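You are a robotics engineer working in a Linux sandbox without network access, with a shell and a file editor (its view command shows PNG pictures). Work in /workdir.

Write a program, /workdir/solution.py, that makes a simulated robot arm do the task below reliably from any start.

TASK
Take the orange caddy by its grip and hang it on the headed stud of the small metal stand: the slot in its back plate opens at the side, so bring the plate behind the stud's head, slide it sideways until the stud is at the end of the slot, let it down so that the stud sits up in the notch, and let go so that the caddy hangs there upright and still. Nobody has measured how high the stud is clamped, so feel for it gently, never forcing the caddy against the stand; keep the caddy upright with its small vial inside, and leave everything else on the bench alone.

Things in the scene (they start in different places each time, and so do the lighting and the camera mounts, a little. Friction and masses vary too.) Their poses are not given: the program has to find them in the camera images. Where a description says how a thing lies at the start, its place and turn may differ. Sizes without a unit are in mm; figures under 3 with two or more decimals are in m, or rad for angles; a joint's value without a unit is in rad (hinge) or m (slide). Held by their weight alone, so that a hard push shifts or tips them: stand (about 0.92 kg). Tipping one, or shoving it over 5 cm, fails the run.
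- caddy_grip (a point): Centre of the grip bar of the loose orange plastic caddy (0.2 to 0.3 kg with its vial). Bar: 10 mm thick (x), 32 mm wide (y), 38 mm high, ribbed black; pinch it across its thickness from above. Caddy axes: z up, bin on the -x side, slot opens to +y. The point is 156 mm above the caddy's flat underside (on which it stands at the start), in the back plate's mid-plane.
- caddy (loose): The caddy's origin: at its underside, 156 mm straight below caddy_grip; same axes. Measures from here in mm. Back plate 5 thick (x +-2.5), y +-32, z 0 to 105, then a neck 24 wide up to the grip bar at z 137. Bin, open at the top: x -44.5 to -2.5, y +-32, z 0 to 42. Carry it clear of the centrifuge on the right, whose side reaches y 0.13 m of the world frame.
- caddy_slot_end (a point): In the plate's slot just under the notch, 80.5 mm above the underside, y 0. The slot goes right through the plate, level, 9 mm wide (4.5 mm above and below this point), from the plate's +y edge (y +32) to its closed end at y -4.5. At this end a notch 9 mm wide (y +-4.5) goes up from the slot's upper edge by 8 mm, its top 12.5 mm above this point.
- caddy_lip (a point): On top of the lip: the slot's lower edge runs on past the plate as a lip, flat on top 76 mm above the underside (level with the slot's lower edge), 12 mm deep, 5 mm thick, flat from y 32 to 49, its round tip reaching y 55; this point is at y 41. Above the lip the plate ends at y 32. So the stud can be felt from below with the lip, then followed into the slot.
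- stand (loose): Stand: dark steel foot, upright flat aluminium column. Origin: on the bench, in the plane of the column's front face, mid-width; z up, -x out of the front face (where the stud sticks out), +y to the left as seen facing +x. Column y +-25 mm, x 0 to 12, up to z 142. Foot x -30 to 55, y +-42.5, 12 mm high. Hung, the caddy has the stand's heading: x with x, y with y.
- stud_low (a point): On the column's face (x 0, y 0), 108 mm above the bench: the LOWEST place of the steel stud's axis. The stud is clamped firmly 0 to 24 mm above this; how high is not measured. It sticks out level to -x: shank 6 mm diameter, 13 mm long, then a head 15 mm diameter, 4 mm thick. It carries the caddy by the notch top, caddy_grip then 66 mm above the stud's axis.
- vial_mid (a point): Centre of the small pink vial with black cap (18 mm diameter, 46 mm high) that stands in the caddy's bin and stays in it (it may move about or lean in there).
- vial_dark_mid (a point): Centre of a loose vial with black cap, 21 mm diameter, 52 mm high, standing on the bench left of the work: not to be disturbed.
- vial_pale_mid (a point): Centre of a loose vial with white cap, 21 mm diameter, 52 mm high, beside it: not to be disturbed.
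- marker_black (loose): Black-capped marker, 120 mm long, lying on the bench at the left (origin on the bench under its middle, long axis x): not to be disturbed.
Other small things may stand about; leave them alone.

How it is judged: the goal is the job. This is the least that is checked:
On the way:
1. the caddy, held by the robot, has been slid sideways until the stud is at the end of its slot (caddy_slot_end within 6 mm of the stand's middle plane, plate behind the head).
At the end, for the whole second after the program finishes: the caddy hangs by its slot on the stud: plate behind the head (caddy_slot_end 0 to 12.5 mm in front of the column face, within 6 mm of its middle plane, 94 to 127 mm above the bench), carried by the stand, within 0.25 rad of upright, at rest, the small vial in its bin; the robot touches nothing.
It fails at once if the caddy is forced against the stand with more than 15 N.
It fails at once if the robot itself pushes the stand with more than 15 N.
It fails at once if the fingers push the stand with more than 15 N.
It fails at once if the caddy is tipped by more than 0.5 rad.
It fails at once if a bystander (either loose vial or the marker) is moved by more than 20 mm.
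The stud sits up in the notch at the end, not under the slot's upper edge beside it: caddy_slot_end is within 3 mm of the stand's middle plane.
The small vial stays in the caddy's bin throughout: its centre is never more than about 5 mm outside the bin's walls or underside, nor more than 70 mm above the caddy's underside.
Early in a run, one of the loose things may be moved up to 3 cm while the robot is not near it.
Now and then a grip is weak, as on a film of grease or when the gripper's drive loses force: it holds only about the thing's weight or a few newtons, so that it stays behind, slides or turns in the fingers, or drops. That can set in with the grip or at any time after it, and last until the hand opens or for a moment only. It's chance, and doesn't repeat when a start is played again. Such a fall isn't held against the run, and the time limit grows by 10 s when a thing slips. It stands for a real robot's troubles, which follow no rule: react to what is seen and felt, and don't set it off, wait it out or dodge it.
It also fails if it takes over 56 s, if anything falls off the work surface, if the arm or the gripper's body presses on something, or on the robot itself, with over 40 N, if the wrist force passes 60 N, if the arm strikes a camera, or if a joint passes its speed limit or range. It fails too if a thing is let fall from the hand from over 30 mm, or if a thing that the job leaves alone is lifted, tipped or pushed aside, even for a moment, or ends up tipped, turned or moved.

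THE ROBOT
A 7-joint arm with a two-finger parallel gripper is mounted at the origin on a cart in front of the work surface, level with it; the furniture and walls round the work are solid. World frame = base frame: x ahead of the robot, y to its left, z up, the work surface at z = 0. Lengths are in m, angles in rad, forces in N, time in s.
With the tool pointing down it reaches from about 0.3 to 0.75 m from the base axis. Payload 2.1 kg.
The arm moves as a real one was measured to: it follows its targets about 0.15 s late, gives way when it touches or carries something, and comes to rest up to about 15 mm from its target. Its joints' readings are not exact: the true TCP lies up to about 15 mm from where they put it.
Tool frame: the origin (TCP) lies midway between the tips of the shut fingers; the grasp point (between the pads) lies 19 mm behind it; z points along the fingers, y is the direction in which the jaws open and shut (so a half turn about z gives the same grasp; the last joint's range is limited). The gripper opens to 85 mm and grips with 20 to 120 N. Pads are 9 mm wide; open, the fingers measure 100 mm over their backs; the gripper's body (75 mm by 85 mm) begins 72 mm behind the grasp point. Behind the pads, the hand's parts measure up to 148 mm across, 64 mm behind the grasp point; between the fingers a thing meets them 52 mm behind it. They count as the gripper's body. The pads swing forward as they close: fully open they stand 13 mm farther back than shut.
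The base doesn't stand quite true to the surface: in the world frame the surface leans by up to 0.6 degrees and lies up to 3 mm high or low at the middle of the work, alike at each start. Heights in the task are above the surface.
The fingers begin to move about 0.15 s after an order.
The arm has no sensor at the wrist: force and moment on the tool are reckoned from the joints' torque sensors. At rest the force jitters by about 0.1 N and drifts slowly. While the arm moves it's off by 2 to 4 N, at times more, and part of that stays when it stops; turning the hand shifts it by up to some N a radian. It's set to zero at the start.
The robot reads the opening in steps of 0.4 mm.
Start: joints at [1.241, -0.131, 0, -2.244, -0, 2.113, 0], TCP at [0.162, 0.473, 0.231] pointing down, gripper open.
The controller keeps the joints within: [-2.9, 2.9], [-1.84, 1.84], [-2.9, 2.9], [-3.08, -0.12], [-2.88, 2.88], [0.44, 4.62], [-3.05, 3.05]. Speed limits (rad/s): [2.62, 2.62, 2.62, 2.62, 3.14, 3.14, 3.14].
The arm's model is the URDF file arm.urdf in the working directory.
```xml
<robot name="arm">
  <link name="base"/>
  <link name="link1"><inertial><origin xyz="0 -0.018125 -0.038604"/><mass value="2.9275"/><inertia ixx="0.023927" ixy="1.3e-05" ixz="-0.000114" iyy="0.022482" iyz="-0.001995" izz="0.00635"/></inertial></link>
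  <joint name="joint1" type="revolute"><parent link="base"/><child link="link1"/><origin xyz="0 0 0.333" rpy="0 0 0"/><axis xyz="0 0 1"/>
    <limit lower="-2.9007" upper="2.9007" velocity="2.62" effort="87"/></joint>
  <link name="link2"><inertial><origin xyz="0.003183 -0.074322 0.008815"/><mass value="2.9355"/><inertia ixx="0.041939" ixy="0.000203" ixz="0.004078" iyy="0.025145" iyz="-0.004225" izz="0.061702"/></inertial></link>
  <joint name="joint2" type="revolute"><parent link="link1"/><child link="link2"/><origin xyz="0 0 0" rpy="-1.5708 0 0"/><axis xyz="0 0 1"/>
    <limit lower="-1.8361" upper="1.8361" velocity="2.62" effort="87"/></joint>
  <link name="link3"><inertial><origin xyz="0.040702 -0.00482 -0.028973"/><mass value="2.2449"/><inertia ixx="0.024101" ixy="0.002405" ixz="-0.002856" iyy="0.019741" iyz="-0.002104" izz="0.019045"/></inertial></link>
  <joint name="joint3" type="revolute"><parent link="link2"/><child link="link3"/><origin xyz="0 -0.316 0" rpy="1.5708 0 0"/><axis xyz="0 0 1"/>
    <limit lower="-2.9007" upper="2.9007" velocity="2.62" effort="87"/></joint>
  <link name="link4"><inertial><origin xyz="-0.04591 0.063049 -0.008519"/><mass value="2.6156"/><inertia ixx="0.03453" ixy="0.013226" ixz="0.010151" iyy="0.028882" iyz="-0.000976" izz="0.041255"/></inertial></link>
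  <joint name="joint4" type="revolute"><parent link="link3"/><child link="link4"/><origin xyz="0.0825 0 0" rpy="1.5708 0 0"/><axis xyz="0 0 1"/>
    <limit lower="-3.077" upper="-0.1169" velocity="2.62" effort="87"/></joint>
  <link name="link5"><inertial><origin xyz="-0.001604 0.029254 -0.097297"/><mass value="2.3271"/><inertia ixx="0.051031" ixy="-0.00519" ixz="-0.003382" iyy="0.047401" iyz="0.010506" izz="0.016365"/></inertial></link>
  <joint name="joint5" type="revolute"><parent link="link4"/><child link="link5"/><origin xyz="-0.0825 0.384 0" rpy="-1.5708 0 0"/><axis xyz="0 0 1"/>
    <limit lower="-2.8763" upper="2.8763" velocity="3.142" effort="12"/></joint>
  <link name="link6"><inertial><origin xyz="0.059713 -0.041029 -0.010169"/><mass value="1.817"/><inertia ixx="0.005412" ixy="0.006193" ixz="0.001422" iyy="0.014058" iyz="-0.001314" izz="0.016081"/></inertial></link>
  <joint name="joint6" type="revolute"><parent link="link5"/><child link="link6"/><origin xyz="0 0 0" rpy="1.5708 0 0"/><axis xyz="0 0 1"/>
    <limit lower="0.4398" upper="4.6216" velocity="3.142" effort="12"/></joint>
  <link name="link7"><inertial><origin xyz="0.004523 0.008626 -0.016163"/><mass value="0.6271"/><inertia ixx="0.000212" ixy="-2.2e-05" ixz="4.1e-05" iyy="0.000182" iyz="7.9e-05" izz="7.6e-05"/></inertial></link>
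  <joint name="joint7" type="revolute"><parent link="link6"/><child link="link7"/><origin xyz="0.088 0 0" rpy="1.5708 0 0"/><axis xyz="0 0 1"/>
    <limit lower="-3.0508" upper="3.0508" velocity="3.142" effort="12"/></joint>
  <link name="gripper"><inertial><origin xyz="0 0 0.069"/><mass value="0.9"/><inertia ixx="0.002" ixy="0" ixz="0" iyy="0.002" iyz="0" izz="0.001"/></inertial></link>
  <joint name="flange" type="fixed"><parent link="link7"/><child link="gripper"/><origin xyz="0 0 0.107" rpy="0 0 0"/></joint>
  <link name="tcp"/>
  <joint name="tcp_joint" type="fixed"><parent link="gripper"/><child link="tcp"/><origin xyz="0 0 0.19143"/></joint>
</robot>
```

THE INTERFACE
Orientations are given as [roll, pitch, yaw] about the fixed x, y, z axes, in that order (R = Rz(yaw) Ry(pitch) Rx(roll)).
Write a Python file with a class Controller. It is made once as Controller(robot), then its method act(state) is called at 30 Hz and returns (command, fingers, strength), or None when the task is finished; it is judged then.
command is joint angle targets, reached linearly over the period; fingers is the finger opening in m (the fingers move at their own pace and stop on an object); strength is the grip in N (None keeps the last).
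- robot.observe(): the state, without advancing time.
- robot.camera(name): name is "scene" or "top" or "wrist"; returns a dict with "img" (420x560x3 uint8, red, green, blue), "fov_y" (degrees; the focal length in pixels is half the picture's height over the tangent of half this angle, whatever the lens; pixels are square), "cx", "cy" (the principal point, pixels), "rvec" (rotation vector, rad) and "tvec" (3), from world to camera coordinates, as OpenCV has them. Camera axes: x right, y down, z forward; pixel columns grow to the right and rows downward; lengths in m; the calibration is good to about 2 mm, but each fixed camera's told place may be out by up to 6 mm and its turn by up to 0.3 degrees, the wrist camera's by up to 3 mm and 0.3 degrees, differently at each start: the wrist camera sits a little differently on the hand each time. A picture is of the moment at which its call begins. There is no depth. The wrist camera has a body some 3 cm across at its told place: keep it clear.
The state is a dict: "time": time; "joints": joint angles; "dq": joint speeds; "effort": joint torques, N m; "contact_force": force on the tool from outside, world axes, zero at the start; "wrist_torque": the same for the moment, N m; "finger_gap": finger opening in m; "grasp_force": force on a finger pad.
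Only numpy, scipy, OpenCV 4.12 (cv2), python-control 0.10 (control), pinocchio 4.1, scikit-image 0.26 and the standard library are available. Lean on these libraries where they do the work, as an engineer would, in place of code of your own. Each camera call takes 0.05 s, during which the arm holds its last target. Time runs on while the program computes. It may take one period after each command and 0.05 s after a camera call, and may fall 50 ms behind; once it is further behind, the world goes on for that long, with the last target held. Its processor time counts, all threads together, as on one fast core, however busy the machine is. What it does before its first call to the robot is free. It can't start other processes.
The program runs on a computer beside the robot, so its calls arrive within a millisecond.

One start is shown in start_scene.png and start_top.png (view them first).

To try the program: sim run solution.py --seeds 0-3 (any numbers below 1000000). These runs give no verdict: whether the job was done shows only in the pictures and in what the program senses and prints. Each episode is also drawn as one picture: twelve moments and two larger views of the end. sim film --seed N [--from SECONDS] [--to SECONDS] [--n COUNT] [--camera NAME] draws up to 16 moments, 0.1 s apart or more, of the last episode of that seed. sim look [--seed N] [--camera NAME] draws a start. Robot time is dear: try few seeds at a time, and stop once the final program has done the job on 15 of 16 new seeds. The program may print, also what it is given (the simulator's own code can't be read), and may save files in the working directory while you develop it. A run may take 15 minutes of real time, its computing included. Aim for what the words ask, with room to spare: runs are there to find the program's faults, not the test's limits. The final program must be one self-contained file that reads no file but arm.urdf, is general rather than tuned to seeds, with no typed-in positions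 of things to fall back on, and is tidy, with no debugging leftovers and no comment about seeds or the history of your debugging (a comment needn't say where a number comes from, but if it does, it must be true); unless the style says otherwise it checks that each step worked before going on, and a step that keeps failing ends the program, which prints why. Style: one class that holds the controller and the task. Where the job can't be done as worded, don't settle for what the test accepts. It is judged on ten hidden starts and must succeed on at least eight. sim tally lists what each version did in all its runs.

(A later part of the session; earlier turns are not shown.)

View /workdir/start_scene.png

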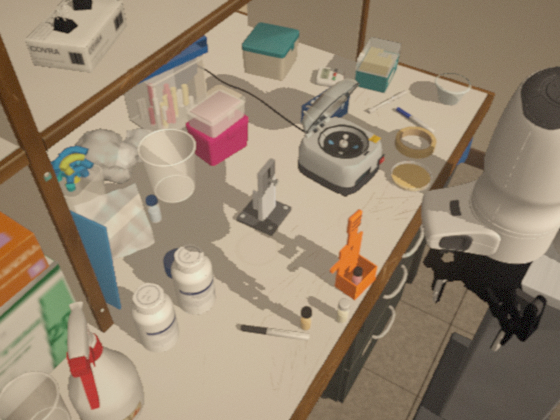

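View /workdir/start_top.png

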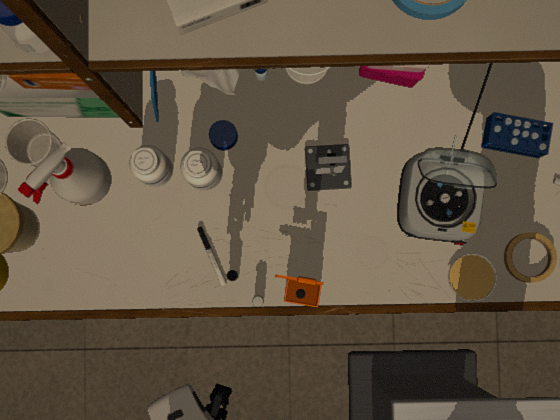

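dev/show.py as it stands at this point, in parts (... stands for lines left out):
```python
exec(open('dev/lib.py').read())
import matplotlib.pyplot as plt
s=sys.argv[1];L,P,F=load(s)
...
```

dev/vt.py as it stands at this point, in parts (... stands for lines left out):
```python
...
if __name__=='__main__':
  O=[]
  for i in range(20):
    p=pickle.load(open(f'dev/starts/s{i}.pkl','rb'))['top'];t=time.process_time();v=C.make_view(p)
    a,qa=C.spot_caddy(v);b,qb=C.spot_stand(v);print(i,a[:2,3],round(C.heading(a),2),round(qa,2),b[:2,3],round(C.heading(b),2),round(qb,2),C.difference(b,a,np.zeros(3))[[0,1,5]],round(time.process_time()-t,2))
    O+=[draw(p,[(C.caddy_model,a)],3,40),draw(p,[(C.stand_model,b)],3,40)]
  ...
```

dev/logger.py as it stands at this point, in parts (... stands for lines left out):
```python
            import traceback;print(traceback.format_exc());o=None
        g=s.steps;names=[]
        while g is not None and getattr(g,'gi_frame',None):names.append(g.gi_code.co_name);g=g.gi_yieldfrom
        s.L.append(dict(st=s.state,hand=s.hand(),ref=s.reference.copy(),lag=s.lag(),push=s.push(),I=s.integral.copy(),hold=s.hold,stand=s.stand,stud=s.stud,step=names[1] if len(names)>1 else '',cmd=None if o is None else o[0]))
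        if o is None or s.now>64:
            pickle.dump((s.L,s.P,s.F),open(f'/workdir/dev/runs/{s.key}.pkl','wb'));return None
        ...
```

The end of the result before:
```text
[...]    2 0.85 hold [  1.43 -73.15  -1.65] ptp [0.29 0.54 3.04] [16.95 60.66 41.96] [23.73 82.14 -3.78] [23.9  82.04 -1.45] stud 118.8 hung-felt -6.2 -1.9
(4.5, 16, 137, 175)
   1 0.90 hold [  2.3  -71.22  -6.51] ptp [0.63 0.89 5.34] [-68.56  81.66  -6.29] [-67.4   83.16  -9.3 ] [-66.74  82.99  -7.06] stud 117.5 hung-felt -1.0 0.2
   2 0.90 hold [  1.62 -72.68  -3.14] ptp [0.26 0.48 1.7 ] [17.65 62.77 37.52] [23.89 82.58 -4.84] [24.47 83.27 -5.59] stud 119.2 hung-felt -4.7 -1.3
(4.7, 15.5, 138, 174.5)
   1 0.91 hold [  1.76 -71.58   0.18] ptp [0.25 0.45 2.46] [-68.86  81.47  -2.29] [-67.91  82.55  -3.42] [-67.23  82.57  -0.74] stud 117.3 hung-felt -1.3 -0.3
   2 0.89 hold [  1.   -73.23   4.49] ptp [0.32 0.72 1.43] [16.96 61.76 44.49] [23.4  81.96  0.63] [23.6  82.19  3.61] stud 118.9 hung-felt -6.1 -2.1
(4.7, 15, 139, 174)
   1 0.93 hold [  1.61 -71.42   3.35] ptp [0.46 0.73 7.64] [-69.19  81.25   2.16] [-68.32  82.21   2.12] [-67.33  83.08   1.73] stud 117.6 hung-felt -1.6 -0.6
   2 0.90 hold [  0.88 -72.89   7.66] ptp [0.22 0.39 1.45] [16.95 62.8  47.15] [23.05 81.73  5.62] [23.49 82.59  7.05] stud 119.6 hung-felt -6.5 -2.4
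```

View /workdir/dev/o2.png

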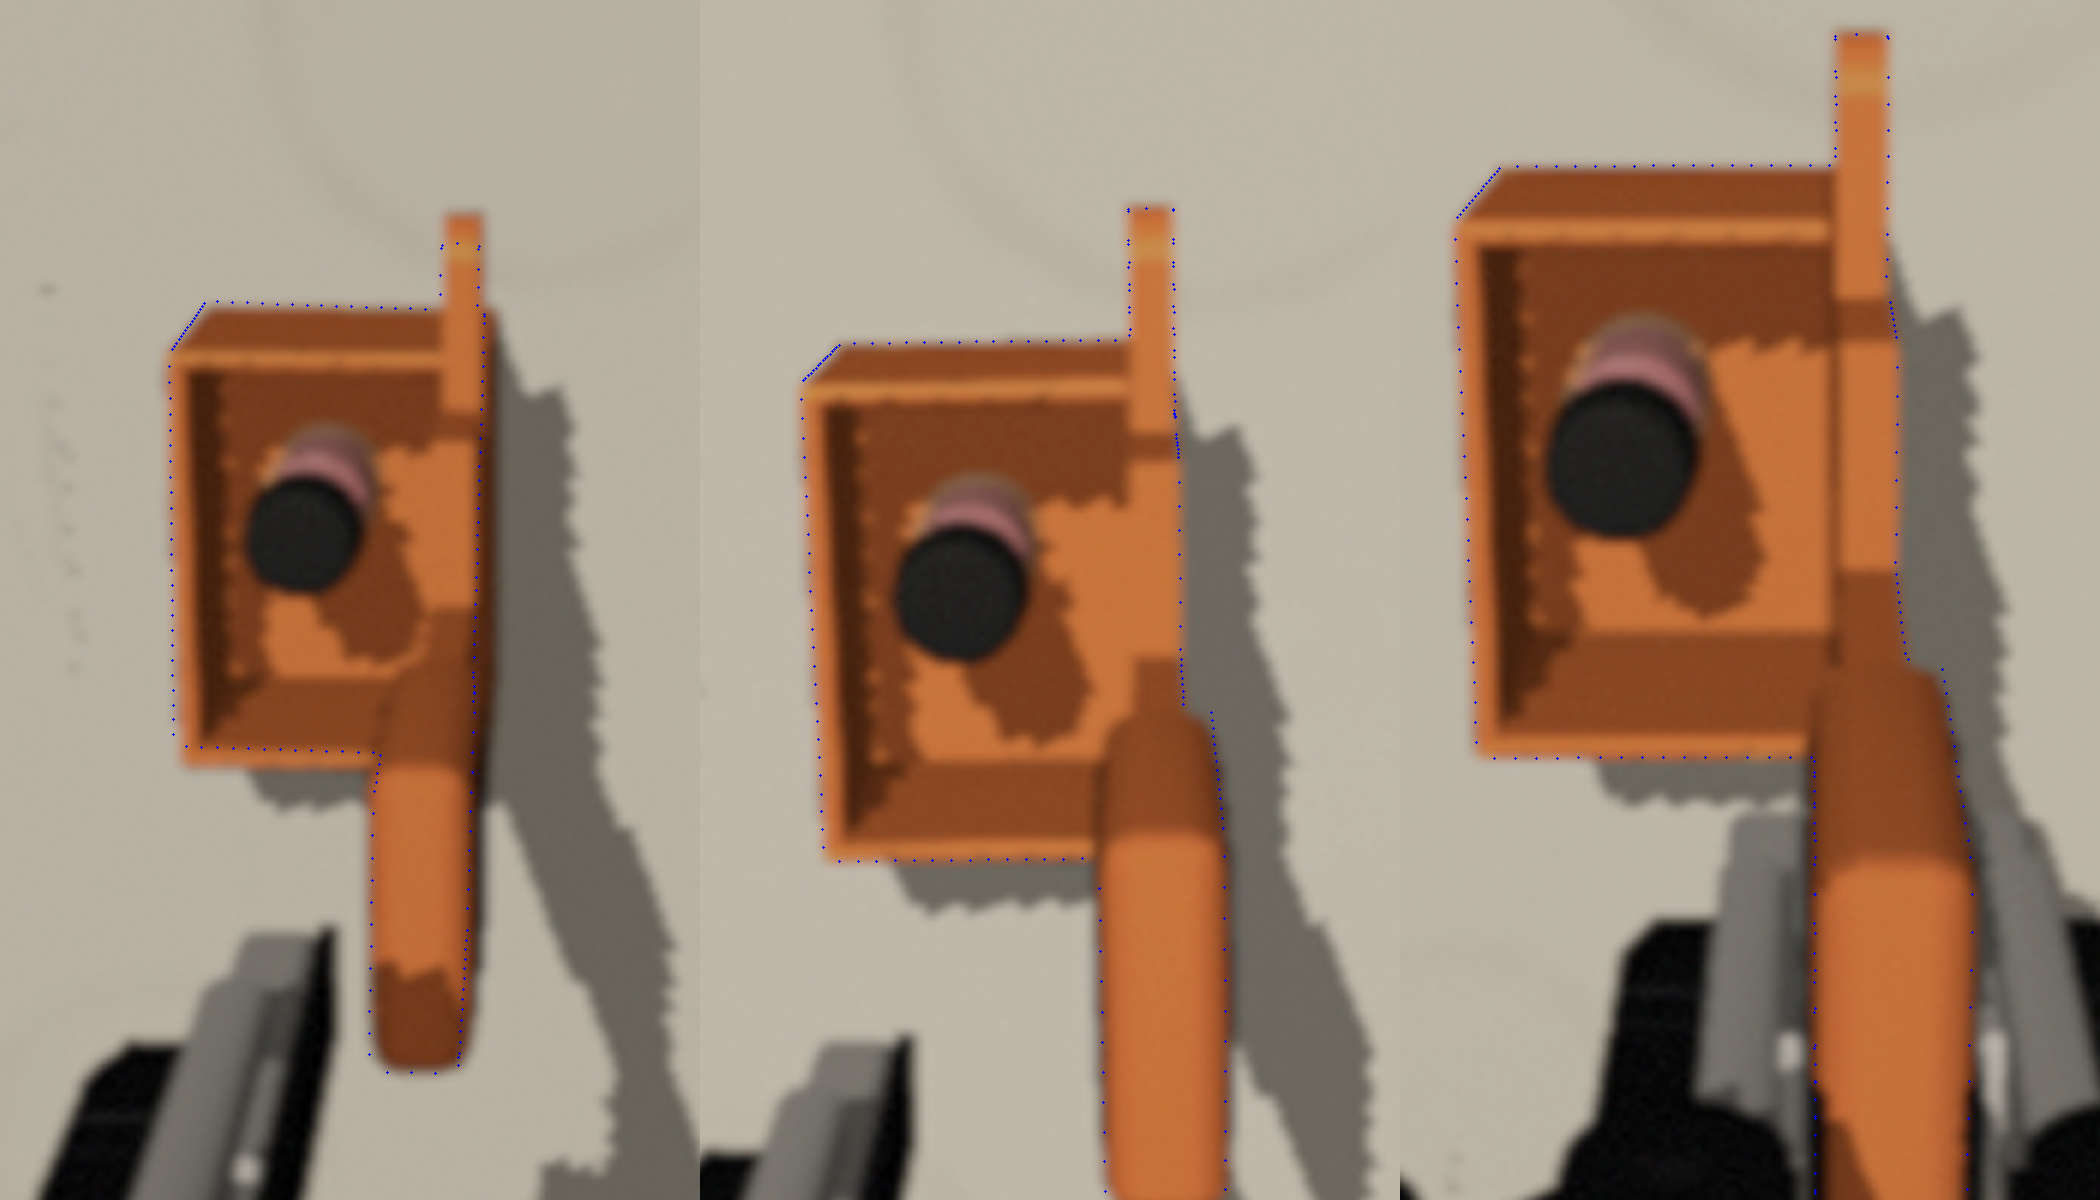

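```bash
cd /workdir; cat > solution.py <<'E'
"""Hang the orange caddy on the stand's stud.

The top camera finds caddy and stand roughly.  The wrist camera then fits their edge
models, so that both are known in the frame of the joint readings and the errors of arm
and camera cancel between them.  The stud's height is felt with the caddy's lip.  The
wrist camera watches the grip all the way; a caddy that slips is set down and taken anew.

Poses are 4x4 matrices.  The steps are generators that yield once a control period.
"""
from collections import deque
from itertools import product
from types import SimpleNamespace

import cv2
import numpy as np
import pinocchio as pin

MM = 1e-3
PERIOD = 1 / 30

# Shapes in each thing's own frame; a box is (x0, x1, y0, y1, z0, z1).
CADDY_BOXES = MM * np.array([
    (-44.5, 2.5, -32, 32, 0, 42),           # bin
    (-2.5, 2.5, -32, 32, 42, 76),           # plate under the slot
    (-2.5, 2.5, -32, -4.5, 76, 85),         # plate beside the slot
    (-2.5, 2.5, -32, 32, 85, 105),          # plate over the slot
    (-2.5, 2.5, 32, 55, 70, 76),            # lip, down to its tip
    (-2.5, 2.5, -12, 12, 105, 138),         # neck
    (-4.7, 4.7, -15.5, 15.5, 138, 174.5)])  # the grip bar's rounded orange core
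CADDY_CORNERS = np.array(list(product(CADDY_BOXES[0, :2], CADDY_BOXES[0, 2:4], [0])))
GRIP = MM * np.array([0, 0, 156])
SLOT_END = MM * np.array([0, 0, 80.5])
SLOT_MOUTH, LIP_TIP, LIP_TOP = 32 * MM, 55 * MM, 76 * MM
NOTCH_DEPTH = 9.5 * MM                      # the stud's axis over SLOT_END when hung
FOOT = MM * np.array([(-30, 55, -42.5, 42.5, 0, 12)])
COLUMN = MM * np.array([(0, 12, -25, 25, 12, 142)])
SCREWS = MM * np.array(list(product((-20, 45), (-32.5, 32.5), [13])))
SCREW_RADIUS, SHANK_RADIUS, HEAD_RADIUS = 4.5 * MM, 3 * MM, 7.5 * MM
STUD_LOW, STUD_HIGH = 108 * MM, 132 * MM
STUD_MIDDLE = np.array([0, 0, (STUD_LOW + STUD_HIGH) / 2])

# The way of the caddy's origin in the stand's frame.
CLEAR_X = -45 * MM                          # in front of the foot
STAGING_X = -30 * MM                        # in front of the stud's head
PLATE_X = -6.5 * MM                         # midway between column and head
ENTRY_Y = -44 * MM                          # the head passes beside the plate
FEELING_Y = -39 * MM                        # the lip is under the shank
CARRY_Z = STUD_LOW - HEAD_RADIUS - 3 * MM - LIP_TOP   # the lip passes under the lowest head

# Vision.
WORK_X, WORK_Y = (0.30, 0.70), (0.13, 0.55)  # the part of the bench that is searched
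HEADINGS = np.arange(-0.75, 0.8, 0.125)
LINEAR_LIGHT = ((np.arange(256) / 255) ** 2.2).astype(np.float32)
NEIGHBOURS = np.array([(0, 0), (3, 0), (-3, 0), (0, 3), (0, -3)])
POOR_MATCH, GOOD_MATCH = 0.5, 0.72          # shares of a model's edges found in the picture
# How far a fitted pose may lie from the one expected: x, y, z, roll, pitch, yaw.
ON_BENCH = np.array([20 * MM, 20 * MM, 0.5 * MM, 0.002, 0.002, 0.2])
LOOSE = np.array([20 * MM, 20 * MM, 10 * MM, 0.02, 0.02, 0.1])
FALLEN = np.array([20 * MM, 20 * MM, 20 * MM, 0.2, 0.2, 0.2])
PINCHED = np.array([1 * MM, 5 * MM, 3 * MM, 0.05, 0.01, 0.01])
SETTLED = np.array([3 * MM, 3 * MM, 1 * MM, 0.01, 0.01, 0.02])

# The arm behaves as a damped spring to its targets, partly in the joints and partly at
# the flange, with dry friction in each joint.
JOINT_STIFFNESS = np.array([40, 30, 50, 25, 35, 25, 10.0])
JOINT_DAMPING = np.array([4.5, 6.3, 5.2, 5.3, 3.2, 2.2, 1.0])
FLANGE_STIFFNESS = np.array([610, 610, 610, 12.4, 12.4, 12.4])
FLANGE_DAMPING = np.array([30, 30, 30, 1.8, 1.8, 1.8])
JOINT_FRICTION = np.array([0.72, 1.03, 0.62, 0.85, 0.8, 0.87, 0.45])
INTEGRAL_LIMIT = np.array([5, 8, 5, 6, 2.5, 2.5, 1.0])
ARM_DELAY = 0.1
IK_JOINTS = [0, 1, 3, 4, 5, 6]              # joint 3 is held still
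PAD_DEPTH = 19 * MM                         # the grasp point behind the TCP

OPEN, GRIP_FORCE = 44 * MM, 80.0
FORCE_LIMIT = 12.0
LOOK_INTERVAL = 0.25
ATTEMPTS = 5


class StepFailed(Exception):
    """A step did not do what it should."""


class Slipped(StepFailed):
    """The caddy has moved in the fingers, or left them."""


class Controller:
    def __init__(self, robot):
        self.model = pin.buildModelFromUrdf("arm.urdf")
        self.data = self.model.createData()
        self.tcp_id = self.model.getFrameId("tcp")
        self.flange_id = self.model.getFrameId("gripper")
        # The hand frame lies at the grasp point and has a gripped caddy's axes, chosen so
        # that the wrist camera is over the lip.
        self.tcp_to_hand = self.pose((0, 0, -PAD_DEPTH), (np.pi, 0, -np.pi / 2))
        self.caddy_shape, self.stand_shape = self.make_caddy_shape(), self.make_stand_shape()

        self.top_poses = None           # caddy and stand as the top camera has them
        self.caddy = self.stand = None  # their poses in the frame of the joint readings
        self.hold = None                # the caddy in the hand frame, while gripped
        self.firm_hold = None           # the hold that slips are measured from
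        self.stud = None                # the stud's height in the stand's frame, once felt
        self.slide_to = -1 * MM         # where in the slot the stud is to stop
        self.fingers = OPEN
        self.looked_at = 0.0

        self.robot = robot
        self.state = robot.observe()
        self.reference = self.hand()
        self.plan = deque([(self.now, np.array(self.state["joints"]), np.zeros(7))], maxlen=10)
        self.integrals = deque([np.zeros(7)], maxlen=8)
        self.forces = deque([np.zeros(3)], maxlen=30)
        self.steps = self.task()

    def act(self, state):
        self.state = state
        self.forces.append(np.array(state["contact_force"]))
        try:
            next(self.steps)
        except StopIteration:
            return None
        return self.servo(), self.fingers, GRIP_FORCE

    @property
    def now(self):
        return self.state["time"]

    def say(self, text):
        print(f"{self.now:.1f} s: {text}")

    # ---------------------------------------------------------------------- task

    def task(self):
        """Do the steps in turn; after a failed one, go on from how things then stand."""
        slipped = False
        for _ in range(ATTEMPTS):
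            try:
                if self.caddy is None:
                    yield from self.survey()
                if slipped:
                    yield from self.set_down()
                if self.hold is None:
                    yield from self.pick_up()
                if not self.threaded():
                    yield from self.carry_to_stand()
                    yield from self.feel_for_stud()
                yield from self.slide_on()
                yield from self.let_down()
                yield from self.let_go()
                yield from self.check_hanging()
                self.say("the caddy hangs on the stud")
                return
            except StepFailed as trouble:
                self.say(trouble)
                reason, slipped = str(trouble), isinstance(trouble, Slipped)
                self.halt()
                yield from self.wait(0.3)
        self.say(f"giving up after {ATTEMPTS} attempts: {reason}")

    def survey(self):
        """Find both things from above, then look closely at the stand."""
        if self.top_poses is None:
            view = self.make_view(self.robot.camera("top"))
            poses, matches = zip(self.spot_caddy(view), self.spot_stand(view))
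            if min(matches) < POOR_MATCH:
                raise StepFailed("the top camera does not find both caddy and stand")
            self.top_poses = poses
        caddy, stand = self.top_poses
        self.stand = stand
        yield from self.move(stand @ self.pose((-0.05, -0.03, 0.24)), 0.3, turn_speed=1.9)
        yield from self.wait(0.2)
        self.find_stand()
        # The two cameras disagree about the caddy much as they do about the stand.
        self.caddy = self.stand @ np.linalg.solve(stand, caddy)
        yield from self.move(self.gripping(80 * MM), 0.25)

    def pick_up(self):
        """Come down over the grip bar, looking again on the way, and pinch it."""
        for height in (45 * MM, 0):
            yield from self.wait(0.1)
            self.find_caddy()
            if self.tilt(self.caddy) > 0.5:
                raise StepFailed("the caddy has fallen over")
            yield from self.move(self.gripping(height), 0.08)
        yield from self.wait(0.2)
        self.fingers = 0.0
        yield from self.wait(0.8)
        self.hold = np.linalg.solve(self.hand(), self.caddy)
        self.track_hold(self.wrist_view(), wide=True)
        self.firm_hold = self.hold
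        off_centre = np.linalg.norm(self.apply(self.hold, GRIP))
        if self.state["finger_gap"] > 14 * MM or off_centre > 12 * MM:
            raise Slipped("the fingers did not close on the middle of the grip bar")

    def withdraw(self, x):
        """Hold the caddy upright at carrying height and no nearer to the stand than x."""
        here = self.caddy_at_stand()
        place, heading = here[:2, 3], self.heading(here)
        if place[0] > STAGING_X + 5 * MM and abs(place[1] - ENTRY_Y) < 20 * MM:
            place, heading = (min(place[0], PLATE_X), ENTRY_Y), 0.0
        yield from self.move(self.placing(*place, CARRY_Z, heading), 0.04, 0.3, watch=self.check_grip)
        self.check_grip()
        x -= LIP_TIP * abs(np.sin(heading))
        if place[0] > x + 3 * MM:
            yield from self.move(self.placing(x, place[1], CARRY_Z, heading), 0.05, watch=self.check_grip)

    def carry_to_stand(self):
        """Carry the caddy low over the bench until its lip is in front of the stud's head."""
        self.stud = None
        yield from self.withdraw(STAGING_X - 5 * MM)
        goal = np.array([STAGING_X, ENTRY_Y])
        way = goal - self.caddy_at_stand()[:2, 3]
        if np.linalg.norm(way) > 70 * MM:
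            lookout = goal - 55 * MM * way / np.linalg.norm(way)
            yield from self.move(self.placing(*lookout, CARRY_Z), 0.09, 0.6, watch=self.check_grip)
        self.find_stand()
        yield from self.move(self.placing(*goal, CARRY_Z), 0.06, 0.6, watch=self.check_grip)
        yield from self.wait(0.1)
        self.find_stand()
        yield from self.move(self.placing(*goal, CARRY_Z), 0.02, watch=self.check_both)
        self.check_both()

    def feel_for_stud(self):
        """Bring the lip in under the stud, raise it until it touches, and centre the slot."""
        if (yield from self.move(self.placing(PLATE_X, ENTRY_Y, CARRY_Z), 0.018, watch=self.check_both,
                                 until=self.resisted(self.stand[:3, 0], 1.5 * MM))):
            raise StepFailed("the plate met the stand on its way in")
        self.check_both()
        yield from self.move(self.placing(PLATE_X, FEELING_Y, CARRY_Z), 0.015, watch=self.check_both)
        self.check_both()
        highest = STUD_HIGH - SHANK_RADIUS - LIP_TOP + 6 * MM
        if not (yield from self.move(self.placing(PLATE_X, FEELING_Y, highest), 0.007, watch=self.check_both,
                                     until=self.resisted(self.stand[:3, 2]))):
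            raise StepFailed("the lip felt no stud")
        self.check_both()
        stud = self.apply(self.caddy_at_stand(), np.array([0, -FEELING_Y, LIP_TOP]))[2] + SHANK_RADIUS
        if stud < STUD_LOW - 4 * MM:
            raise StepFailed("the lip was stopped below the stud's lowest place")
        self.stud = stud
        self.say(f"felt the stud {stud / MM:.0f} mm above the bench")
        yield from self.move(self.bringing_stud_to(-FEELING_Y, 0), 0.01)
        yield from self.wait(0.3)
        self.check_both()

    def slide_on(self):
        """Slide the caddy sideways until the stud is at the end of the slot."""
        stages = [(24 * MM, 0.01), (5 * MM, 0.018)] + [(self.slide_to, 0.008)] * 3
        for y, speed in stages:
            if self.in_notch() or self.stud_in_slot()[1] < y + 1 * MM:
                continue
            stopped = yield from self.move(self.bringing_stud_to(y, 0), speed, watch=self.check_threading,
                                           until=self.resisted(self.stand[:3, 1], 1.5 * MM))
            self.check_threading()
            if stopped:
                break
        if self.stud_in_slot()[1] > 2 * MM and not self.in_notch():
            raise StepFailed("the stud did not reach the end of the slot")

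    def let_down(self):
        """Lower the caddy until the top of the notch rests on the stud."""
        goal = self.bringing_stud_to(self.slide_to + 1 * MM, NOTCH_DEPTH + 3 * MM)
        yield from self.move(goal, 0.008, watch=self.check_threading, until=self.resisted(-self.stand[:3, 2]))
        self.check_threading()
        if not self.in_notch():
            self.slide_to -= 1.5 * MM
            raise StepFailed("the stud did not go up into the notch")

    def let_go(self):
        """Open the fingers and raise them clear of the grip bar."""
        self.caddy, self.hold = self.hand() @ self.hold, None
        self.fingers = OPEN
        yield from self.wait(0.7)
        if self.state["finger_gap"] < OPEN - 5 * MM:
            yield from self.wait(0.7)
        rise = self.apply(self.caddy, GRIP)[2] + 50 * MM - self.reference[2, 3]
        yield from self.move(self.pose((0, 0, max(rise, 0))) @ self.reference, 0.08)

    def check_hanging(self):
        """See that the caddy hangs upright in its notch, and wait until it is still."""
        self.find_caddy()
        for _ in range(8):
            before = self.caddy
            yield from self.wait(0.3)
            self.track_stand(self.find_caddy())
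            if np.linalg.norm(self.difference(before, self.caddy, GRIP)[3:]) < 0.008:
                break
        if not self.in_notch() or self.tilt(self.caddy_at_stand()) > 0.2:
            raise StepFailed("the caddy does not hang in its notch")

    def set_down(self):
        """After a slip, stand the caddy on the bench and let go, unless the stud is in its slot."""
        for _ in range(2):
            try:
                self.track_hold(self.wrist_view(), wide=True)
                self.firm_hold = self.hold
                if self.threaded():
                    return
                self.stud = None
                here = self.caddy_at_stand()
                if here[0, 3] > CLEAR_X and abs(here[1, 3]) < 90 * MM and self.clearance() > 5 * MM:
                    yield from self.withdraw(CLEAR_X)
                here = self.caddy_at_stand()
                place, heading = here[:2, 3], self.heading(here)
                yield from self.move(self.placing(*place, max(self.clearance(), 4 * MM), heading), 0.04, 0.4)
                yield from self.move(self.placing(*place, -2 * MM, heading), 0.02,
                                     until=self.resisted(-self.stand[:3, 2]))
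                break
            except Slipped as trouble:
                self.say(trouble)
                self.halt()
                yield from self.wait(0.3)
        yield from self.let_go()

    # ---------------------------------------------------------- where things are

    def caddy_at_stand(self):
        """The caddy's pose in the stand's frame."""
        return np.linalg.solve(self.stand, self.caddy if self.hold is None else self.hand() @ self.hold)

    def clearance(self):
        """The height of the caddy's lowest corner above the bench."""
        return self.apply(self.caddy_at_stand(), CADDY_CORNERS)[:, 2].min()

    def stud_in_slot(self):
        """The middle of the stud's shank, from the slot's end in the caddy's axes."""
        shank = np.array([PLATE_X, 0, self.stud])
        return self.apply(np.linalg.inv(self.caddy_at_stand()), shank) - SLOT_END

    def threaded(self):
        if self.stud is None:
            return False
        x, y, z = self.stud_in_slot()
        return abs(x) < 7 * MM and -7 * MM < y < SLOT_MOUTH and -6 * MM < z < NOTCH_DEPTH + 6 * MM

    def in_notch(self):
        _, y, z = self.stud_in_slot()
        return self.threaded() and y < 4 * MM and z > NOTCH_DEPTH - 3.5 * MM

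    def gripping(self, height):
        """The hand pose square to the grip bar and this much above it."""
        return self.pose((0, 0, height)) @ self.caddy @ self.pose(GRIP)

    def placing(self, x, y, z, heading=0.0):
        """The hand pose that holds the caddy upright at this place in the stand's frame."""
        return self.stand @ self.pose((x, y, z), (0, 0, heading)) @ np.linalg.inv(self.hold)

    def bringing_stud_to(self, y, z):
        """The hand pose, turned as it is now, that brings the stud to this place in the slot."""
        goal, hand = self.reference.copy(), self.hand()
        goal[:3, 3] = hand[:3, 3] + (hand @ self.hold)[:3, :3] @ (self.stud_in_slot() - (0, y, z))
        return goal

    def wrist_view(self):
        """A wrist picture, with the hand's pose at that moment."""
        hand = self.hand(self.robot.observe()["joints"])
        view = self.make_view(self.robot.camera("wrist"))
        view.hand = hand
        self.state = self.robot.observe()
        self.looked_at = self.now
        return view

    def find_stand(self):
        """Fit the stand, searching round its last place if it is no longer there."""
        view, shape = self.wrist_view(), self.stand_shape
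        T, match = self.fit(shape, view, self.stand, LOOSE)
        if match < GOOD_MATCH:
            guesses = [self.stand @ self.pose(rpy=(0, 0, turn)) for turn in np.arange(-0.32, 0.33, 0.08)]
            T, match = self.better((T, match), self.search(shape, view, guesses, 55 * MM, LOOSE))
        if match < POOR_MATCH:
            raise StepFailed("the wrist camera does not find the stand")
        self.stand = T

    def find_caddy(self):
        """Fit the free caddy; if it is not where it was, search for it standing, then leaning."""
        view, shape = self.wrist_view(), self.caddy_shape
        T, match = self.fit(shape, view, self.caddy, FALLEN, radii=(8, 5, 3, 2))
        last = self.caddy_at_stand()
        standing = [(0, (0, 0, turn)) for turn in np.arange(-0.3, 0.31, 0.1)]
        leaning = [(6 * MM, (roll, pitch, 0)) for roll, pitch in product((-0.25, 0, 0.25), (-0.25, -0.1, 0.1))]
        for lies in (standing, leaning):
            if match < GOOD_MATCH:
                guesses = [self.stand @ self.pose((*last[:2, 3], z), np.add(rpy, (0, 0, self.heading(last))))
                           for z, rpy in lies]
                T, match = self.better((T, match), self.search(shape, view, guesses, 55 * MM, FALLEN))
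        if match < POOR_MATCH:
            raise StepFailed("the wrist camera does not find the caddy")
        self.caddy = T
        return view

    def worth_taking(self, old, new, point):
        """Once the stud is felt the joints measure finer than the camera: take only real moves."""
        change = self.difference(old, new, point)
        return self.stud is None or np.linalg.norm(change[:3]) > 1.5 * MM or np.linalg.norm(change[3:]) > 0.015

    def track_stand(self, view):
        T, match = self.fit(self.stand_shape, view, self.stand, SETTLED, radii=(5, 3, 2))
        if match > POOR_MATCH and self.worth_taking(self.stand, T, STUD_MIDDLE):
            moved = np.linalg.norm(self.difference(self.stand, T, STUD_MIDDLE)[:2])
            self.stand = T
            if moved > 3 * MM:
                raise StepFailed("the stand has moved")

    def track_hold(self, view, wide=False):
        """Update how the caddy sits in the hand, allowing for a slide or turn between the pads."""
        expected = view.hand @ self.hold
        T, match = self.fit(self.caddy_shape, view, expected, PINCHED, radii=(4, 2))
        if match < GOOD_MATCH:
            self.halt() if match < POOR_MATCH else None
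            starts = product((0, -20 * MM), (0, -0.2, 0.2)) if wide or match < POOR_MATCH else [(0, 0)]
            for drop, roll in starts:
                start = self.nudge(expected, (0, 0, drop, roll, 0, 0), GRIP)
                T, match = self.better((T, match), self.fit(self.caddy_shape, view, start, FALLEN, WIDE_RADII))
                if match > GOOD_MATCH:
                    break
        if match > POOR_MATCH and self.worth_taking(expected, T, SLOT_END):
            self.hold = np.linalg.solve(view.hand, T)
        if match < POOR_MATCH or self.state["finger_gap"] < 6 * MM:
            raise Slipped("the caddy has left the fingers")

    def check_grip(self, view=None):
        self.track_hold(view or self.wrist_view())
        slip = self.difference(self.firm_hold, self.hold, GRIP)
        if np.linalg.norm(slip[:3]) > 4 * MM or np.linalg.norm(slip[3:]) > 0.035:
            raise Slipped("the caddy has slid in the fingers")

    def check_both(self):
        view = self.wrist_view()
        self.check_grip(view)
        self.track_stand(view)

    def check_threading(self):
        """With the stud in the slot the caddy cannot be set down: follow a slip and go on."""
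        view = self.wrist_view()
        if self.threaded():
            self.track_hold(view)
        else:
            self.check_grip(view)
        self.track_stand(view)

    # -------------------------------------------------------------------- motion

    def wait(self, seconds):
        end = self.now + seconds
        while self.now < end - 1e-6:
            yield

    def move(self, goal, speed, turn_speed=0.8, until=None, watch=None):
        """Move the hand in a straight line; return True if until(elapsed) stopped it.

        watch, if given, is called a few times a second to check the move by camera.
        """
        self.state = self.robot.observe()
        start, end = (np.r_[T[:3, 3], pin.rpy.matrixToRpy(T[:3, :3])] for T in (self.reference, goal))
        way = end - start
        ramp = 0.2 + min(2 * speed, 0.4)
        cruise = max(np.linalg.norm(way[:3]) / speed, abs(way[3:]).max() / turn_speed, ramp)
        began = self.now - PERIOD
        while self.now - began < cruise + ramp + ARM_DELAY:
            if until and until(self.now - began):
                self.halt()
                return True
            if np.linalg.norm(self.push()) > FORCE_LIMIT:
                raise StepFailed("the hand met something on its way")
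            # No picture while a contact may be building up: the arm is blind meanwhile.
            due = LOOK_INTERVAL * (2 if until and np.linalg.norm(self.lag()) > 0.5 * MM else 1)
            if watch and self.now - self.looked_at > due:
                watch()
            t = self.now - began - np.array([0, ramp, cruise, cruise + ramp])
            share = np.maximum(t, 0) ** 2 @ (1, -1, -1, 1) / (2 * ramp * cruise)
            self.reference = self.pose(*np.split(start + share * way, 2))
            yield
        return False

    def halt(self):
        """Stay where the arm is, and drop what the integral has just built up against a contact."""
        self.reference = self.hand()
        joints = self.solve_joints(self.reference, self.plan[-1][1])
        self.plan.clear()
        self.plan.append((self.now, joints, np.zeros(7)))
        self.integrals.extend([self.integrals[0]] * self.integrals.maxlen)

    def resisted(self, direction, lag=0.9 * MM):
        """A test for contact when moving that way: the hand falls behind and feels a push.

        Friction alone holds the hand back as a move begins; then only a firm push counts.
        """
        def test(elapsed):
            behind, against = self.lag() @ direction, -self.push() @ direction
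            held_back = behind > lag + 0.8 * MM or (behind > lag and against > 1.2)
            return against > 5.5 or (elapsed > 0.7 and held_back)
        return test

    def lag(self):
        """How far the hand is behind its plan."""
        return self.hand(self.planned()[0])[:3, 3] - self.hand()[:3, 3]

    def push(self):
        """The force on the hand beyond that of a moment ago, which takes out the slow bias."""
        forces = np.array(self.forces)
        return forces[-2:].mean(0) - np.median(forces[:max(1, len(forces) - 10)], axis=0)

    def planned(self):
        """Where the joints should be by now, given the arm's delay, and how fast."""
        times, joints, speeds = zip(*self.plan)
        values = [np.interp(self.now - ARM_DELAY, times, column) for column in np.c_[joints, speeds].T]
        return np.array(values[:7]), np.array(values[7:])

    def servo(self):
        """Joint targets whose spring force carries the arm along the reference despite friction."""
        q, dq = np.asarray(self.state["joints"]), np.asarray(self.state["dq"])
        before, last_joints, last_speed = self.plan[-1]
        dt = max(self.now - before, PERIOD)
        joints = self.solve_joints(self.reference, last_joints)
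        speed = (joints - last_joints) / dt
        self.plan.append((self.now, joints, speed))
        wanted, wanted_speed = self.planned()
        error = wanted - q

        J = self.jacobian(q, self.flange_id)
        K = np.diag(JOINT_STIFFNESS) + (J.T * FLANGE_STIFFNESS) @ J
        D = np.diag(JOINT_DAMPING) + (J.T * FLANGE_DAMPING) @ J
        gravity = pin.computeGeneralizedGravity(self.model, self.data, q).copy()
        inertia = pin.rnea(self.model, self.data, q, 0 * q, (speed - last_speed) / dt) - gravity
        friction = 0.85 * JOINT_FRICTION * np.tanh((speed + 4 * error) / 0.003)
        integral = np.clip(self.integrals[-1] + 3 * min(dt, 0.1) * K @ error, -INTEGRAL_LIMIT, INTEGRAL_LIMIT)
        self.integrals.append(integral)
        torque = inertia + D @ (speed + 0.3 * (wanted_speed - dq)) + friction + integral
        return joints + 0.4 * error + np.linalg.solve(K, torque)

    def tcp(self, joints):
        pin.framesForwardKinematics(self.model, self.data, np.asarray(joints))
        return self.data.oMf[self.tcp_id].homogeneous

    def hand(self, joints=None):
        return self.tcp(self.state["joints"] if joints is None else joints) @ self.tcp_to_hand

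    def jacobian(self, joints, frame):
        return pin.computeFrameJacobian(self.model, self.data, joints, frame, pin.LOCAL_WORLD_ALIGNED)

    def solve_joints(self, hand, joints):
        """The joints for a hand pose near the one that the given joints have."""
        joints, goal = joints.copy(), hand @ np.linalg.inv(self.tcp_to_hand)
        for _ in range(4):
            tcp = self.tcp(joints)
            error = np.r_[goal[:3, 3] - tcp[:3, 3], pin.log3(goal[:3, :3] @ tcp[:3, :3].T)]
            joints[IK_JOINTS] += np.linalg.solve(self.jacobian(joints, self.tcp_id)[:, IK_JOINTS], error)
        return joints

    # -------------------------------------------------------------------- vision

    def make_view(self, picture):
        """A picture's geometry and two channels in linear light, scaled to a median grey of 100.

        Orange is the red beyond what a grey thing shows in this light.
        """
        red, green, blue = cv2.split(cv2.LUT(picture["img"], LINEAR_LIGHT))
        grey = (red + green + blue) / 3
        gain = 100 / float(np.median(grey[::8, ::8]) + 1e-4)
        tint = float(np.median((red[::8, ::8] + 1e-4) / (blue[::8, ::8] + 1e-4)))
        from_world = self.pose(picture["tvec"])
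        from_world[:3, :3] = pin.exp3(np.asarray(picture["rvec"], float))
        return SimpleNamespace(
            grey=gain * grey, orange=gain * np.maximum(red - tint * blue, 0), from_world=from_world,
            focal=len(grey) / 2 / np.tan(np.radians(picture["fov_y"]) / 2),
            principal=np.array([picture["cx"], picture["cy"]]))

    def project(self, view, points):
        local = self.apply(view.from_world, points)
        return view.focal * local[..., :2] / local[..., 2:] + view.principal

    @staticmethod
    def sample(image, pixels):
        return cv2.remap(image, pixels.astype(np.float32), None, cv2.INTER_LINEAR,
                         borderMode=cv2.BORDER_REPLICATE)

    def bench_map(self, view, image, height):
        """The work area at a height, seen straight from above in 2 mm cells, and their places."""
        x, y = np.meshgrid(np.arange(*WORK_X, 2 * MM), np.arange(*WORK_Y, 2 * MM), indexing="ij")
        places = np.dstack([x, y, np.full_like(x, height)])
        return self.sample(image, self.project(view, places)), places

    def spot_caddy(self, view):
        """Pose and match of the caddy on the bench: its bin is the most orange patch."""
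        orange, places = self.bench_map(view, view.orange, CADDY_BOXES[0, 5])
        x, y, _ = places.reshape(-1, 3)[cv2.blur(orange, (28, 22)).argmax()]
        guesses = [self.pose((x, y, 0), (0, 0, turn)) @ self.pose((-CADDY_BOXES[0, :2].mean(), 0, 0))
                   for turn in HEADINGS]
        return self.search(self.caddy_shape, view, guesses, 15 * MM, ON_BENCH, radii=(3, 2))

    def spot_stand(self, view):
        """Pose and match of the stand on the bench: its foot is a dark square."""
        grey, places = self.bench_map(view, np.log(view.grey + 3), FOOT[0, 5])
        x, y = 2 * MM * np.mgrid[-30:31, -30:31]
        matches = []
        for turn in HEADINGS:
            c, s = np.cos(turn), np.sin(turn)
            outside = np.maximum(abs(c * x + s * y), abs(c * y - s * x)) > FOOT[0, 3]
            scores = cv2.matchTemplate(grey, outside.astype(np.float32), cv2.TM_CCOEFF_NORMED)
            _, score, _, (column, row) = cv2.minMaxLoc(scores)
            matches.append((score, turn, row + 30, column + 30))
        _, turn, row, column = max(matches)
        guess = self.pose(places[row, column] * (1, 1, 0), (0, 0, turn)) @ self.pose((-FOOT[0, :2].mean(), 0, 0))
        return self.fit(self.stand_shape, view, guess, ON_BENCH, radii=(3, 2))

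    def search(self, shape, view, guesses, reach, sigma, radii=(6, 4, 3, 2)):
        """Shift the guesses over the bench to where their edges lie best, and fit from there."""
        image = cv2.GaussianBlur(getattr(view, shape.channel), (0, 0), 1.5)
        gradient = cv2.merge([cv2.Sobel(image, -1, *order, scale=1 / 8) for order in ((1, 0), (0, 1))])
        steps = np.arange(-reach, reach + MM, 2.5 * MM)
        shifts = np.array(list(product(steps, steps, [0])))
        results = [(guesses[0], -np.inf)]
        for T in guesses:
            points, _, normals, signed = (a[::3] for a in self.edges_in_view(shape, view, T))
            if len(points) < 10:
                continue
            pixels = self.project(view, self.apply(T, points) + shifts[:, None])
            fall = -np.einsum("spk,pk->sp", self.sample(gradient, pixels), normals)
            scores = np.tanh(np.where(signed, fall, abs(fall)) / (2 * shape.faintest)).mean(1)
            results.append((self.pose(shifts[scores.argmax()]) @ T, scores.max()))
        return self.fit(shape, view, self.better(*results)[0], sigma, radii)

    @staticmethod
    def better(*results):
        return max(results, key=lambda result: result[1])

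    def fit(self, shape, view, prior, sigma, radii=(5, 3, 2)):
        """The pose that lays the shape's edges on the picture's, and the share of them that match.

        sigma is how far it may be from prior; radii are how many pixels each round looks for edges.
        """
        T, stiffness = prior, 1 / np.square(sigma)
        for radius in radii:
            points, pixels, normals, signed = self.edges_in_view(shape, view, T)
            if len(points) < 30:
                return T, 0.0
            error, found = self.nearest_edges(shape, view, pixels, normals, signed, radius)
            moved = [self.apply(self.nudge(T, step, shape.centre), points) for step in 1e-5 * np.eye(6)]
            J = np.einsum("spk,pk->ps", self.project(view, np.array(moved)) - pixels, normals) / 1e-5
            pull = stiffness * self.difference(T, prior, shape.centre)
            step = np.zeros(6)
            for scale in np.geomspace(radius, radius / 5, 5):
                weighted = J.T * found / (1 + ((error - J @ step) / scale) ** 2)
                step = np.linalg.solve(weighted @ J + np.diag(stiffness), weighted @ error + pull)
            T = self.nudge(T, step, shape.centre)
        return T, np.mean(found & (abs(error - J @ step) < 1))

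    def nearest_edges(self, shape, view, pixels, normals, signed, radius):
        """How many pixels along each normal the picture has an edge, and whether it has one."""
        offsets = np.arange(-radius - 2, radius + 2.1, 0.5)
        profile = self.sample(getattr(view, shape.channel), pixels[:, None] + offsets[:, None] * normals[:, None])
        fall = (profile[:, 1:-5] - profile[:, 5:-1]) / 2
        fall = np.where(signed[:, None], fall, abs(fall))
        offsets, before, peak, after = offsets[4:-4], fall[:, :-2], fall[:, 1:-1], fall[:, 2:]
        strength = np.maximum(peak, 1e-3)
        merit = np.sqrt(strength) * np.exp(-0.5 * (offsets / radius) ** 2)
        merit *= (peak >= before) & (peak > after) & (peak > shape.faintest)
        if shape is self.caddy_shape:   # beyond its outline no orange is left
            clean = strength / (strength + profile[:, 8:])
            merit *= clean ** 3 * (clean > 0.4)
        best = np.arange(len(pixels)), merit.argmax(1)
        bend = np.minimum(before[best] - 2 * peak[best] + after[best], -1e-6)
        found = merit[best] > 0
        return np.where(found, offsets[best[1]] + (before[best] - after[best]) / bend / 4, 0), found

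    def edges_in_view(self, shape, view, T):
        """The shape's edge points that show in the picture, with their pixels and normals there."""
        eye = np.linalg.inv(view.from_world @ T)[:3, 3]
        points, across, signed = shape.outline(eye)
        pixels = self.project(view, self.apply(T, points))
        normals = self.project(view, self.apply(T, points + 0.1 * MM * across)) - pixels
        normals /= np.linalg.norm(normals, axis=1, keepdims=True)
        shown = np.all((pixels > 4) & (pixels < np.array(view.grey.shape[::-1]) - 5), axis=1)
        if shape is self.stand_shape:   # the caddy may hide it
            shown &= self.sample(view.orange, pixels[:, None] + NEIGHBOURS).max(1) < 15
        return points[shown], pixels[shown], normals[shown], signed[shown]

    def make_caddy_shape(self):
        """outline(eye) gives edge points, the way the channel falls at each, and if that is sure."""
        edges = self.box_edges(CADDY_BOXES)

        def outline(eye):
            points, outward = self.silhouette(*edges, CADDY_BOXES, eye)
            return points, outward, np.ones(len(points), bool)
        return SimpleNamespace(outline=outline, centre=GRIP, channel="orange", faintest=3.0)

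    def make_stand_shape(self):
        """As for the caddy: the foot is dark, the screws are bright, the column may be either."""
        foot_edges = self.box_edges(FOOT)
        angles = np.tile(np.arange(16) * np.pi / 8, len(SCREWS))
        radial = np.c_[np.cos(angles), np.sin(angles), 0 * angles]
        screws = np.repeat(SCREWS, 16, 0) + SCREW_RADIUS * radial
        column, along = self.box_edges(COLUMN)
        top = column[:, 2] == COLUMN[0, 5]
        front = (column[:, 2] > 70 * MM) & (column[:, 0] == 0) & (np.arange(len(column)) % 2 == 0)
        column, along = column[top | front], along[top | front]

        def outline(eye):
            foot, outward = self.silhouette(*foot_edges, FOOT, eye)
            points = np.r_[foot, screws, column]
            darker = np.r_[-outward, radial, self.across(column, along, eye)]
            signed = np.arange(len(points)) < len(foot) + len(screws)
            seen = ~self.ray_hits(eye, points, COLUMN, 0.995)
            return points[seen], darker[seen], signed[seen]
        return SimpleNamespace(outline=outline, centre=STUD_MIDDLE, channel="grey", faintest=1.0)

    # ------------------------------------------------------------------ geometry

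    @staticmethod
    def box_edges(boxes):
        """Points along the boxes' edges, and the edges' directions."""
        points, directions = [], []
        for box, axis in product(boxes.reshape(-1, 3, 2), range(3)):
            along = np.arange(box[axis, 0] + 2 * MM, box[axis, 1] - 1.4 * MM, 2.5 * MM)
            for corner in product(*np.delete(box, axis, 0)):
                points += [np.insert(corner, axis, s) for s in along]
                directions += [np.eye(3)[axis]] * len(along)
        return np.array(points), np.array(directions)

    @staticmethod
    def ray_hits(eye, points, boxes, reach):
        """Whether the rays from eye meet a box within reach times the way to the points."""
        slope = 1 / (points - eye + 1e-12).T[:, None, :]
        low = (boxes[:, 0::2] - eye).T[:, :, None] * slope
        high = (boxes[:, 1::2] - eye).T[:, :, None] * slope
        enter, leave = np.minimum(low, high).max(0), np.maximum(low, high).min(0)
        return ((enter < leave) & (enter < reach)).any(0)

    @staticmethod
    def across(points, directions, eye):
        """Unit vectors that cross the edges as seen from eye."""
        vectors = np.cross(directions, points - eye)
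        return vectors / np.linalg.norm(vectors, axis=1, keepdims=True)

    def silhouette(self, points, directions, boxes, eye):
        """The edge points on the boxes' outline, and the way outward at each."""
        outward = self.across(points, directions, eye)
        left, right = (self.ray_hits(eye, points + side * outward, boxes, np.inf)
                       for side in (0.1 * MM, -0.1 * MM))
        outward[left] *= -1
        return points[left != right], outward[left != right]

    @staticmethod
    def pose(xyz=(0, 0, 0), rpy=(0, 0, 0)):
        T = np.eye(4)
        T[:3, :3], T[:3, 3] = pin.rpy.rpyToMatrix(*map(float, rpy)), xyz
        return T

    @staticmethod
    def apply(T, points):
        return points @ T[:3, :3].T + T[:3, 3]

    @staticmethod
    def heading(T):
        return np.arctan2(T[1, 0], T[0, 0])

    @staticmethod
    def tilt(T):
        return np.arccos(min(T[2, 2], 1.0))

    @staticmethod
    def nudge(T, step, centre):
        """T shifted by step[:3] and turned by step[3:] about centre, in its own axes."""
        D = np.eye(4)
        D[:3, :3] = pin.exp3(np.asarray(step[3:], float))
        D[:3, 3] = centre - D[:3, :3] @ centre + step[:3]
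        return T @ D

    def difference(self, A, B, centre):
        """The nudge that takes A to B."""
        D = np.linalg.solve(A, B)
        return np.r_[self.apply(D, centre) - centre, pin.log3(D[:3, :3])]
E
python - <<'E'
s=open('solution.py').read()
a=s.index('    def track_hold');b=s.index('    def check_grip')
s=s[:a]+'''    def track_hold(self, view, wide=False):
        """Update how the caddy sits in the hand; wide allows for a long slide or turn."""
        shape, expected = self.caddy_shape, view.hand @ self.hold
        T, match = self.fit(shape, view, expected, PINCHED, radii=(4, 2))
        for drop, roll in product((0, -20 * MM), (0, -0.2, 0.2)) if wide else [(0, 0)]:
            if match < GOOD_MATCH:
                start = self.nudge(expected, (0, 0, drop, roll, 0, 0), GRIP)
                T, match = self.better((T, match), self.fit(shape, view, start, FALLEN, (24, 16, 10, 6, 3, 2)))
        if match > POOR_MATCH and self.worth_taking(expected, T, SLOT_END):
            self.hold = np.linalg.solve(view.hand, T)
        if match < POOR_MATCH or self.state["finger_gap"] < 6 * MM:
            raise Slipped("the caddy is no longer where it was in the fingers")

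'''+s[b:]
open('solution.py','w').write(s)
E
rm dev/head.py dev/geom.py dev/vision.py dev/motion.py dev/task.py dev/build.py
sed -i 's/caddy_model/caddy_shape/g;s/stand_model/stand_shape/g' dev/lib.py dev/show.py; sed -i 's/s.integral.copy()/s.integrals[-1].copy()/' dev/logger.py
cat > dev/t4.py <<'E'
exec(open('dev/lib.py').read())
for i in range(20):
    v=C.make_view(pickle.load(open(f'dev/starts/s{i}.pkl','rb'))['top']);a,qa=C.spot_caddy(v);b,qb=C.spot_stand(v);print(i,a[:2,3]*1e3,'%.2f %.2f'%(C.heading(a),qa),b[:2,3]*1e3,'%.2f %.2f'%(C.heading(b),qb))
rng=np.random.default_rng(0)
for s in (1,2):
    L,P,F=load(s);last={}
    for i,ch,pr,T,m in F:last[i,ch]=T
    S=C.fit(C.stand_shape,C.make_view(P[30][2]),last[30,'grey'],LOOSE)[0];H={};W=[];M=[]
    for (i,ch),T in last.items():
        if ch!='orange' or i==0:continue
        T,m=C.fit(C.caddy_shape,C.make_view(P[i][2]),T,FALLEN,radii=(8,5,3,2));M.append(m)
        if i<5 or i==len(P)-1:X=np.linalg.solve(S,T);W.append(np.r_[C.apply(X,SLOT_END)[1:],pin.log3(X[:3,:3])[0]]*1e3)
        elif i<len(P)-4:H[i]=np.linalg.solve(P[i][3],T)
    l=[l for l in L if l['stud']][0];stud=C.apply(np.linalg.solve(S,l['hand']@H[28]),np.array([0,.044,LIP_TOP]))[2]*1e3+3
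    A=np.array([np.r_[C.apply(X,SLOT_END),pin.log3(X[:3,:3])]*1e3 for X in H.values()]);print(s,'%.2f'%np.min(M),'hold',A.mean(0)[1:4],'ptp',np.ptp(A,axis=0)[1:4],*W[:3],'stud %.1f hung-felt %.1f'%(stud,W[3][1]+9.5-stud),W[3][0].round(1))
    C.state['finger_gap']=.009
    for i in (10,30,44):
      v=C.make_view(P[i][2]);v.hand=P[i][3];out=[]
      for d in ((0,0,.003,0,0,0),(0,0,.006,0,0,0),(0,0,.012,0,0,0),(0,0,.021,0,0,0),(0,0,.035,0,0,0),(0,0,0,.04,0,0),(0,0,0,.1,0,0),(0,0,0,-.3,0,0),(0,.01,.02,.25,0,0),(0,-.01,.02,0,.15,0),(0,.005,.02,-.2,-.15,0)):
        r=[]
        for wide in (False,True):
          C.hold=C.nudge(H[i],d,GRIP);t=time.time()
          try:C.track_hold(v,wide);r.append('%.1f'%(np.linalg.norm(C.difference(H[i],C.hold,SLOT_END)[:3])*1e3))
          except Slipped:r.append('lost')
        out.append('/'.join(r)+'(%d)'%((time.time()-t)*1e3))
      print(i,*out)
E
OMP_NUM_THREADS=1 python dev/t4.py
```

```text
0 [407.9  436.26] 0.18 0.91 [599.76 360.36] -0.29 0.98
1 [418.01 192.26] -0.06 0.86 [531.01 302.41] 0.22 0.95
2 [529.53 281.15] -0.37 0.83 [603.   224.32] -0.25 0.90
3 [424.1  225.78] -0.25 0.74 [582.21 369.2 ] 0.02 0.98
4 [416.51 232.47] -0.25 0.76 [524.19 287.2 ] -0.26 0.96
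5 [388.47 303.11] -0.36 0.86 [559.89 320.65] -0.15 0.95
6 [396.62 247.9 ] -0.12 0.88 [536.47 339.9 ] -0.09 0.98
7 [522.27 279.89] 0.29 0.64 [604.16 297.84] -0.17 0.94
8 [462.31 217.15] -0.07 0.68 [594.7  356.13] 0.13 0.96
9 [535.86 368.82] 0.35 0.65 [592.82 272.95] 0.12 0.95
10 [380.39 235.33] 0.26 0.91 [507.59 409.49] -0.22 0.97
11 [494.35 249.33] -0.29 0.75 [602.6  281.19] -0.28 0.92
12 [412.65 279.24] -0.30 0.80 [528.8  382.27] -0.20 0.97
13 [440.87 332.57] -0.38 0.82 [528.21 395.28] -0.16 0.93
14 [484.89 378.69] 0.19 0.84 [575.08 330.19] 0.18 0.99
15 [525.28 219.42] -0.11 0.64 [585.06 362.67] -0.27 0.98
16 [394.02 230.97] 0.28 0.89 [587.91 357.16] -0.11 1.00
17 [368.56 320.86] 0.08 1.00 [594.18 354.15] -0.10 0.98
18 [530.68 317.75] 0.07 0.63 [610.94 294.9 ] -0.25 0.98
19 [476.78 333.85] 0.04 0.74 [582.49 342.99] -0.26 0.98
1 0.87 hold [  1.82 -71.47  -0.45] ptp [0.25 0.44 2.1 ] [-68.93  81.46  -2.61] [-67.96  82.58  -3.64] [-67.26  82.66  -1.26] stud 117.4 hung-felt -1.4 -0.3
10 0.3/0.3(5) 0.5/0.5(3) 1.2/1.2(3) 0.0/0.0(16) 0.1/0.1(17) 0.0/0.0(14) 0.0/0.0(18) lost/0.0(52) lost/0.1(38) lost/0.0(46) 12.2/0.1(42)
30 0.2/0.2(4) 0.4/0.4(4) 1.2/1.2(4) 0.0/0.0(18) 0.1/0.1(20) 0.0/0.0(17) 0.0/0.0(20) lost/0.0(48) lost/0.1(37) lost/0.1(54) 0.9/0.0(37)
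44 0.2/0.2(3) 0.3/0.3(3) 0.9/0.9(3) 0.0/0.0(14) 0.1/0.1(15) 0.0/0.0(14) 0.0/0.0(14) lost/0.0(36) lost/0.1(25) 0.3/0.3(14) 0.1/0.1(14)
2 0.73 hold [  1.12 -73.08   3.5 ] ptp [0.26 0.5  1.72] [18.2  66.32 32.58] [23.42 82.    0.45] [23.69 82.36  2.8 ] stud 119.1 hung-felt -6.3 -2.1
10 0.5/0.5(3) 0.6/0.6(3) 1.0/1.0(3) 0.0/0.0(15) 0.0/0.0(15) 0.1/0.1(15) 0.1/0.1(15) lost/0.1(41) lost/0.0(29) 0.7/0.7(15) lost/0.1(38)
30 0.3/0.3(3) 0.6/0.6(3) 1.0/1.0(3) 0.0/0.0(15) 0.1/0.1(15) 0.0/0.0(15) 0.1/0.1(15) lost/0.0(37) lost/0.1(26) 0.4/0.4(15) lost/0.0(38)
44 0.4/0.4(3) 0.7/0.7(3) 1.0/1.0(3) 0.1/0.1(15) 0.1/0.1(15) 0.0/0.0(15) 0.0/0.0(15) lost/0.0(37) lost/0.1(27) 0.6/0.6(15) lost/0.1(38)
```

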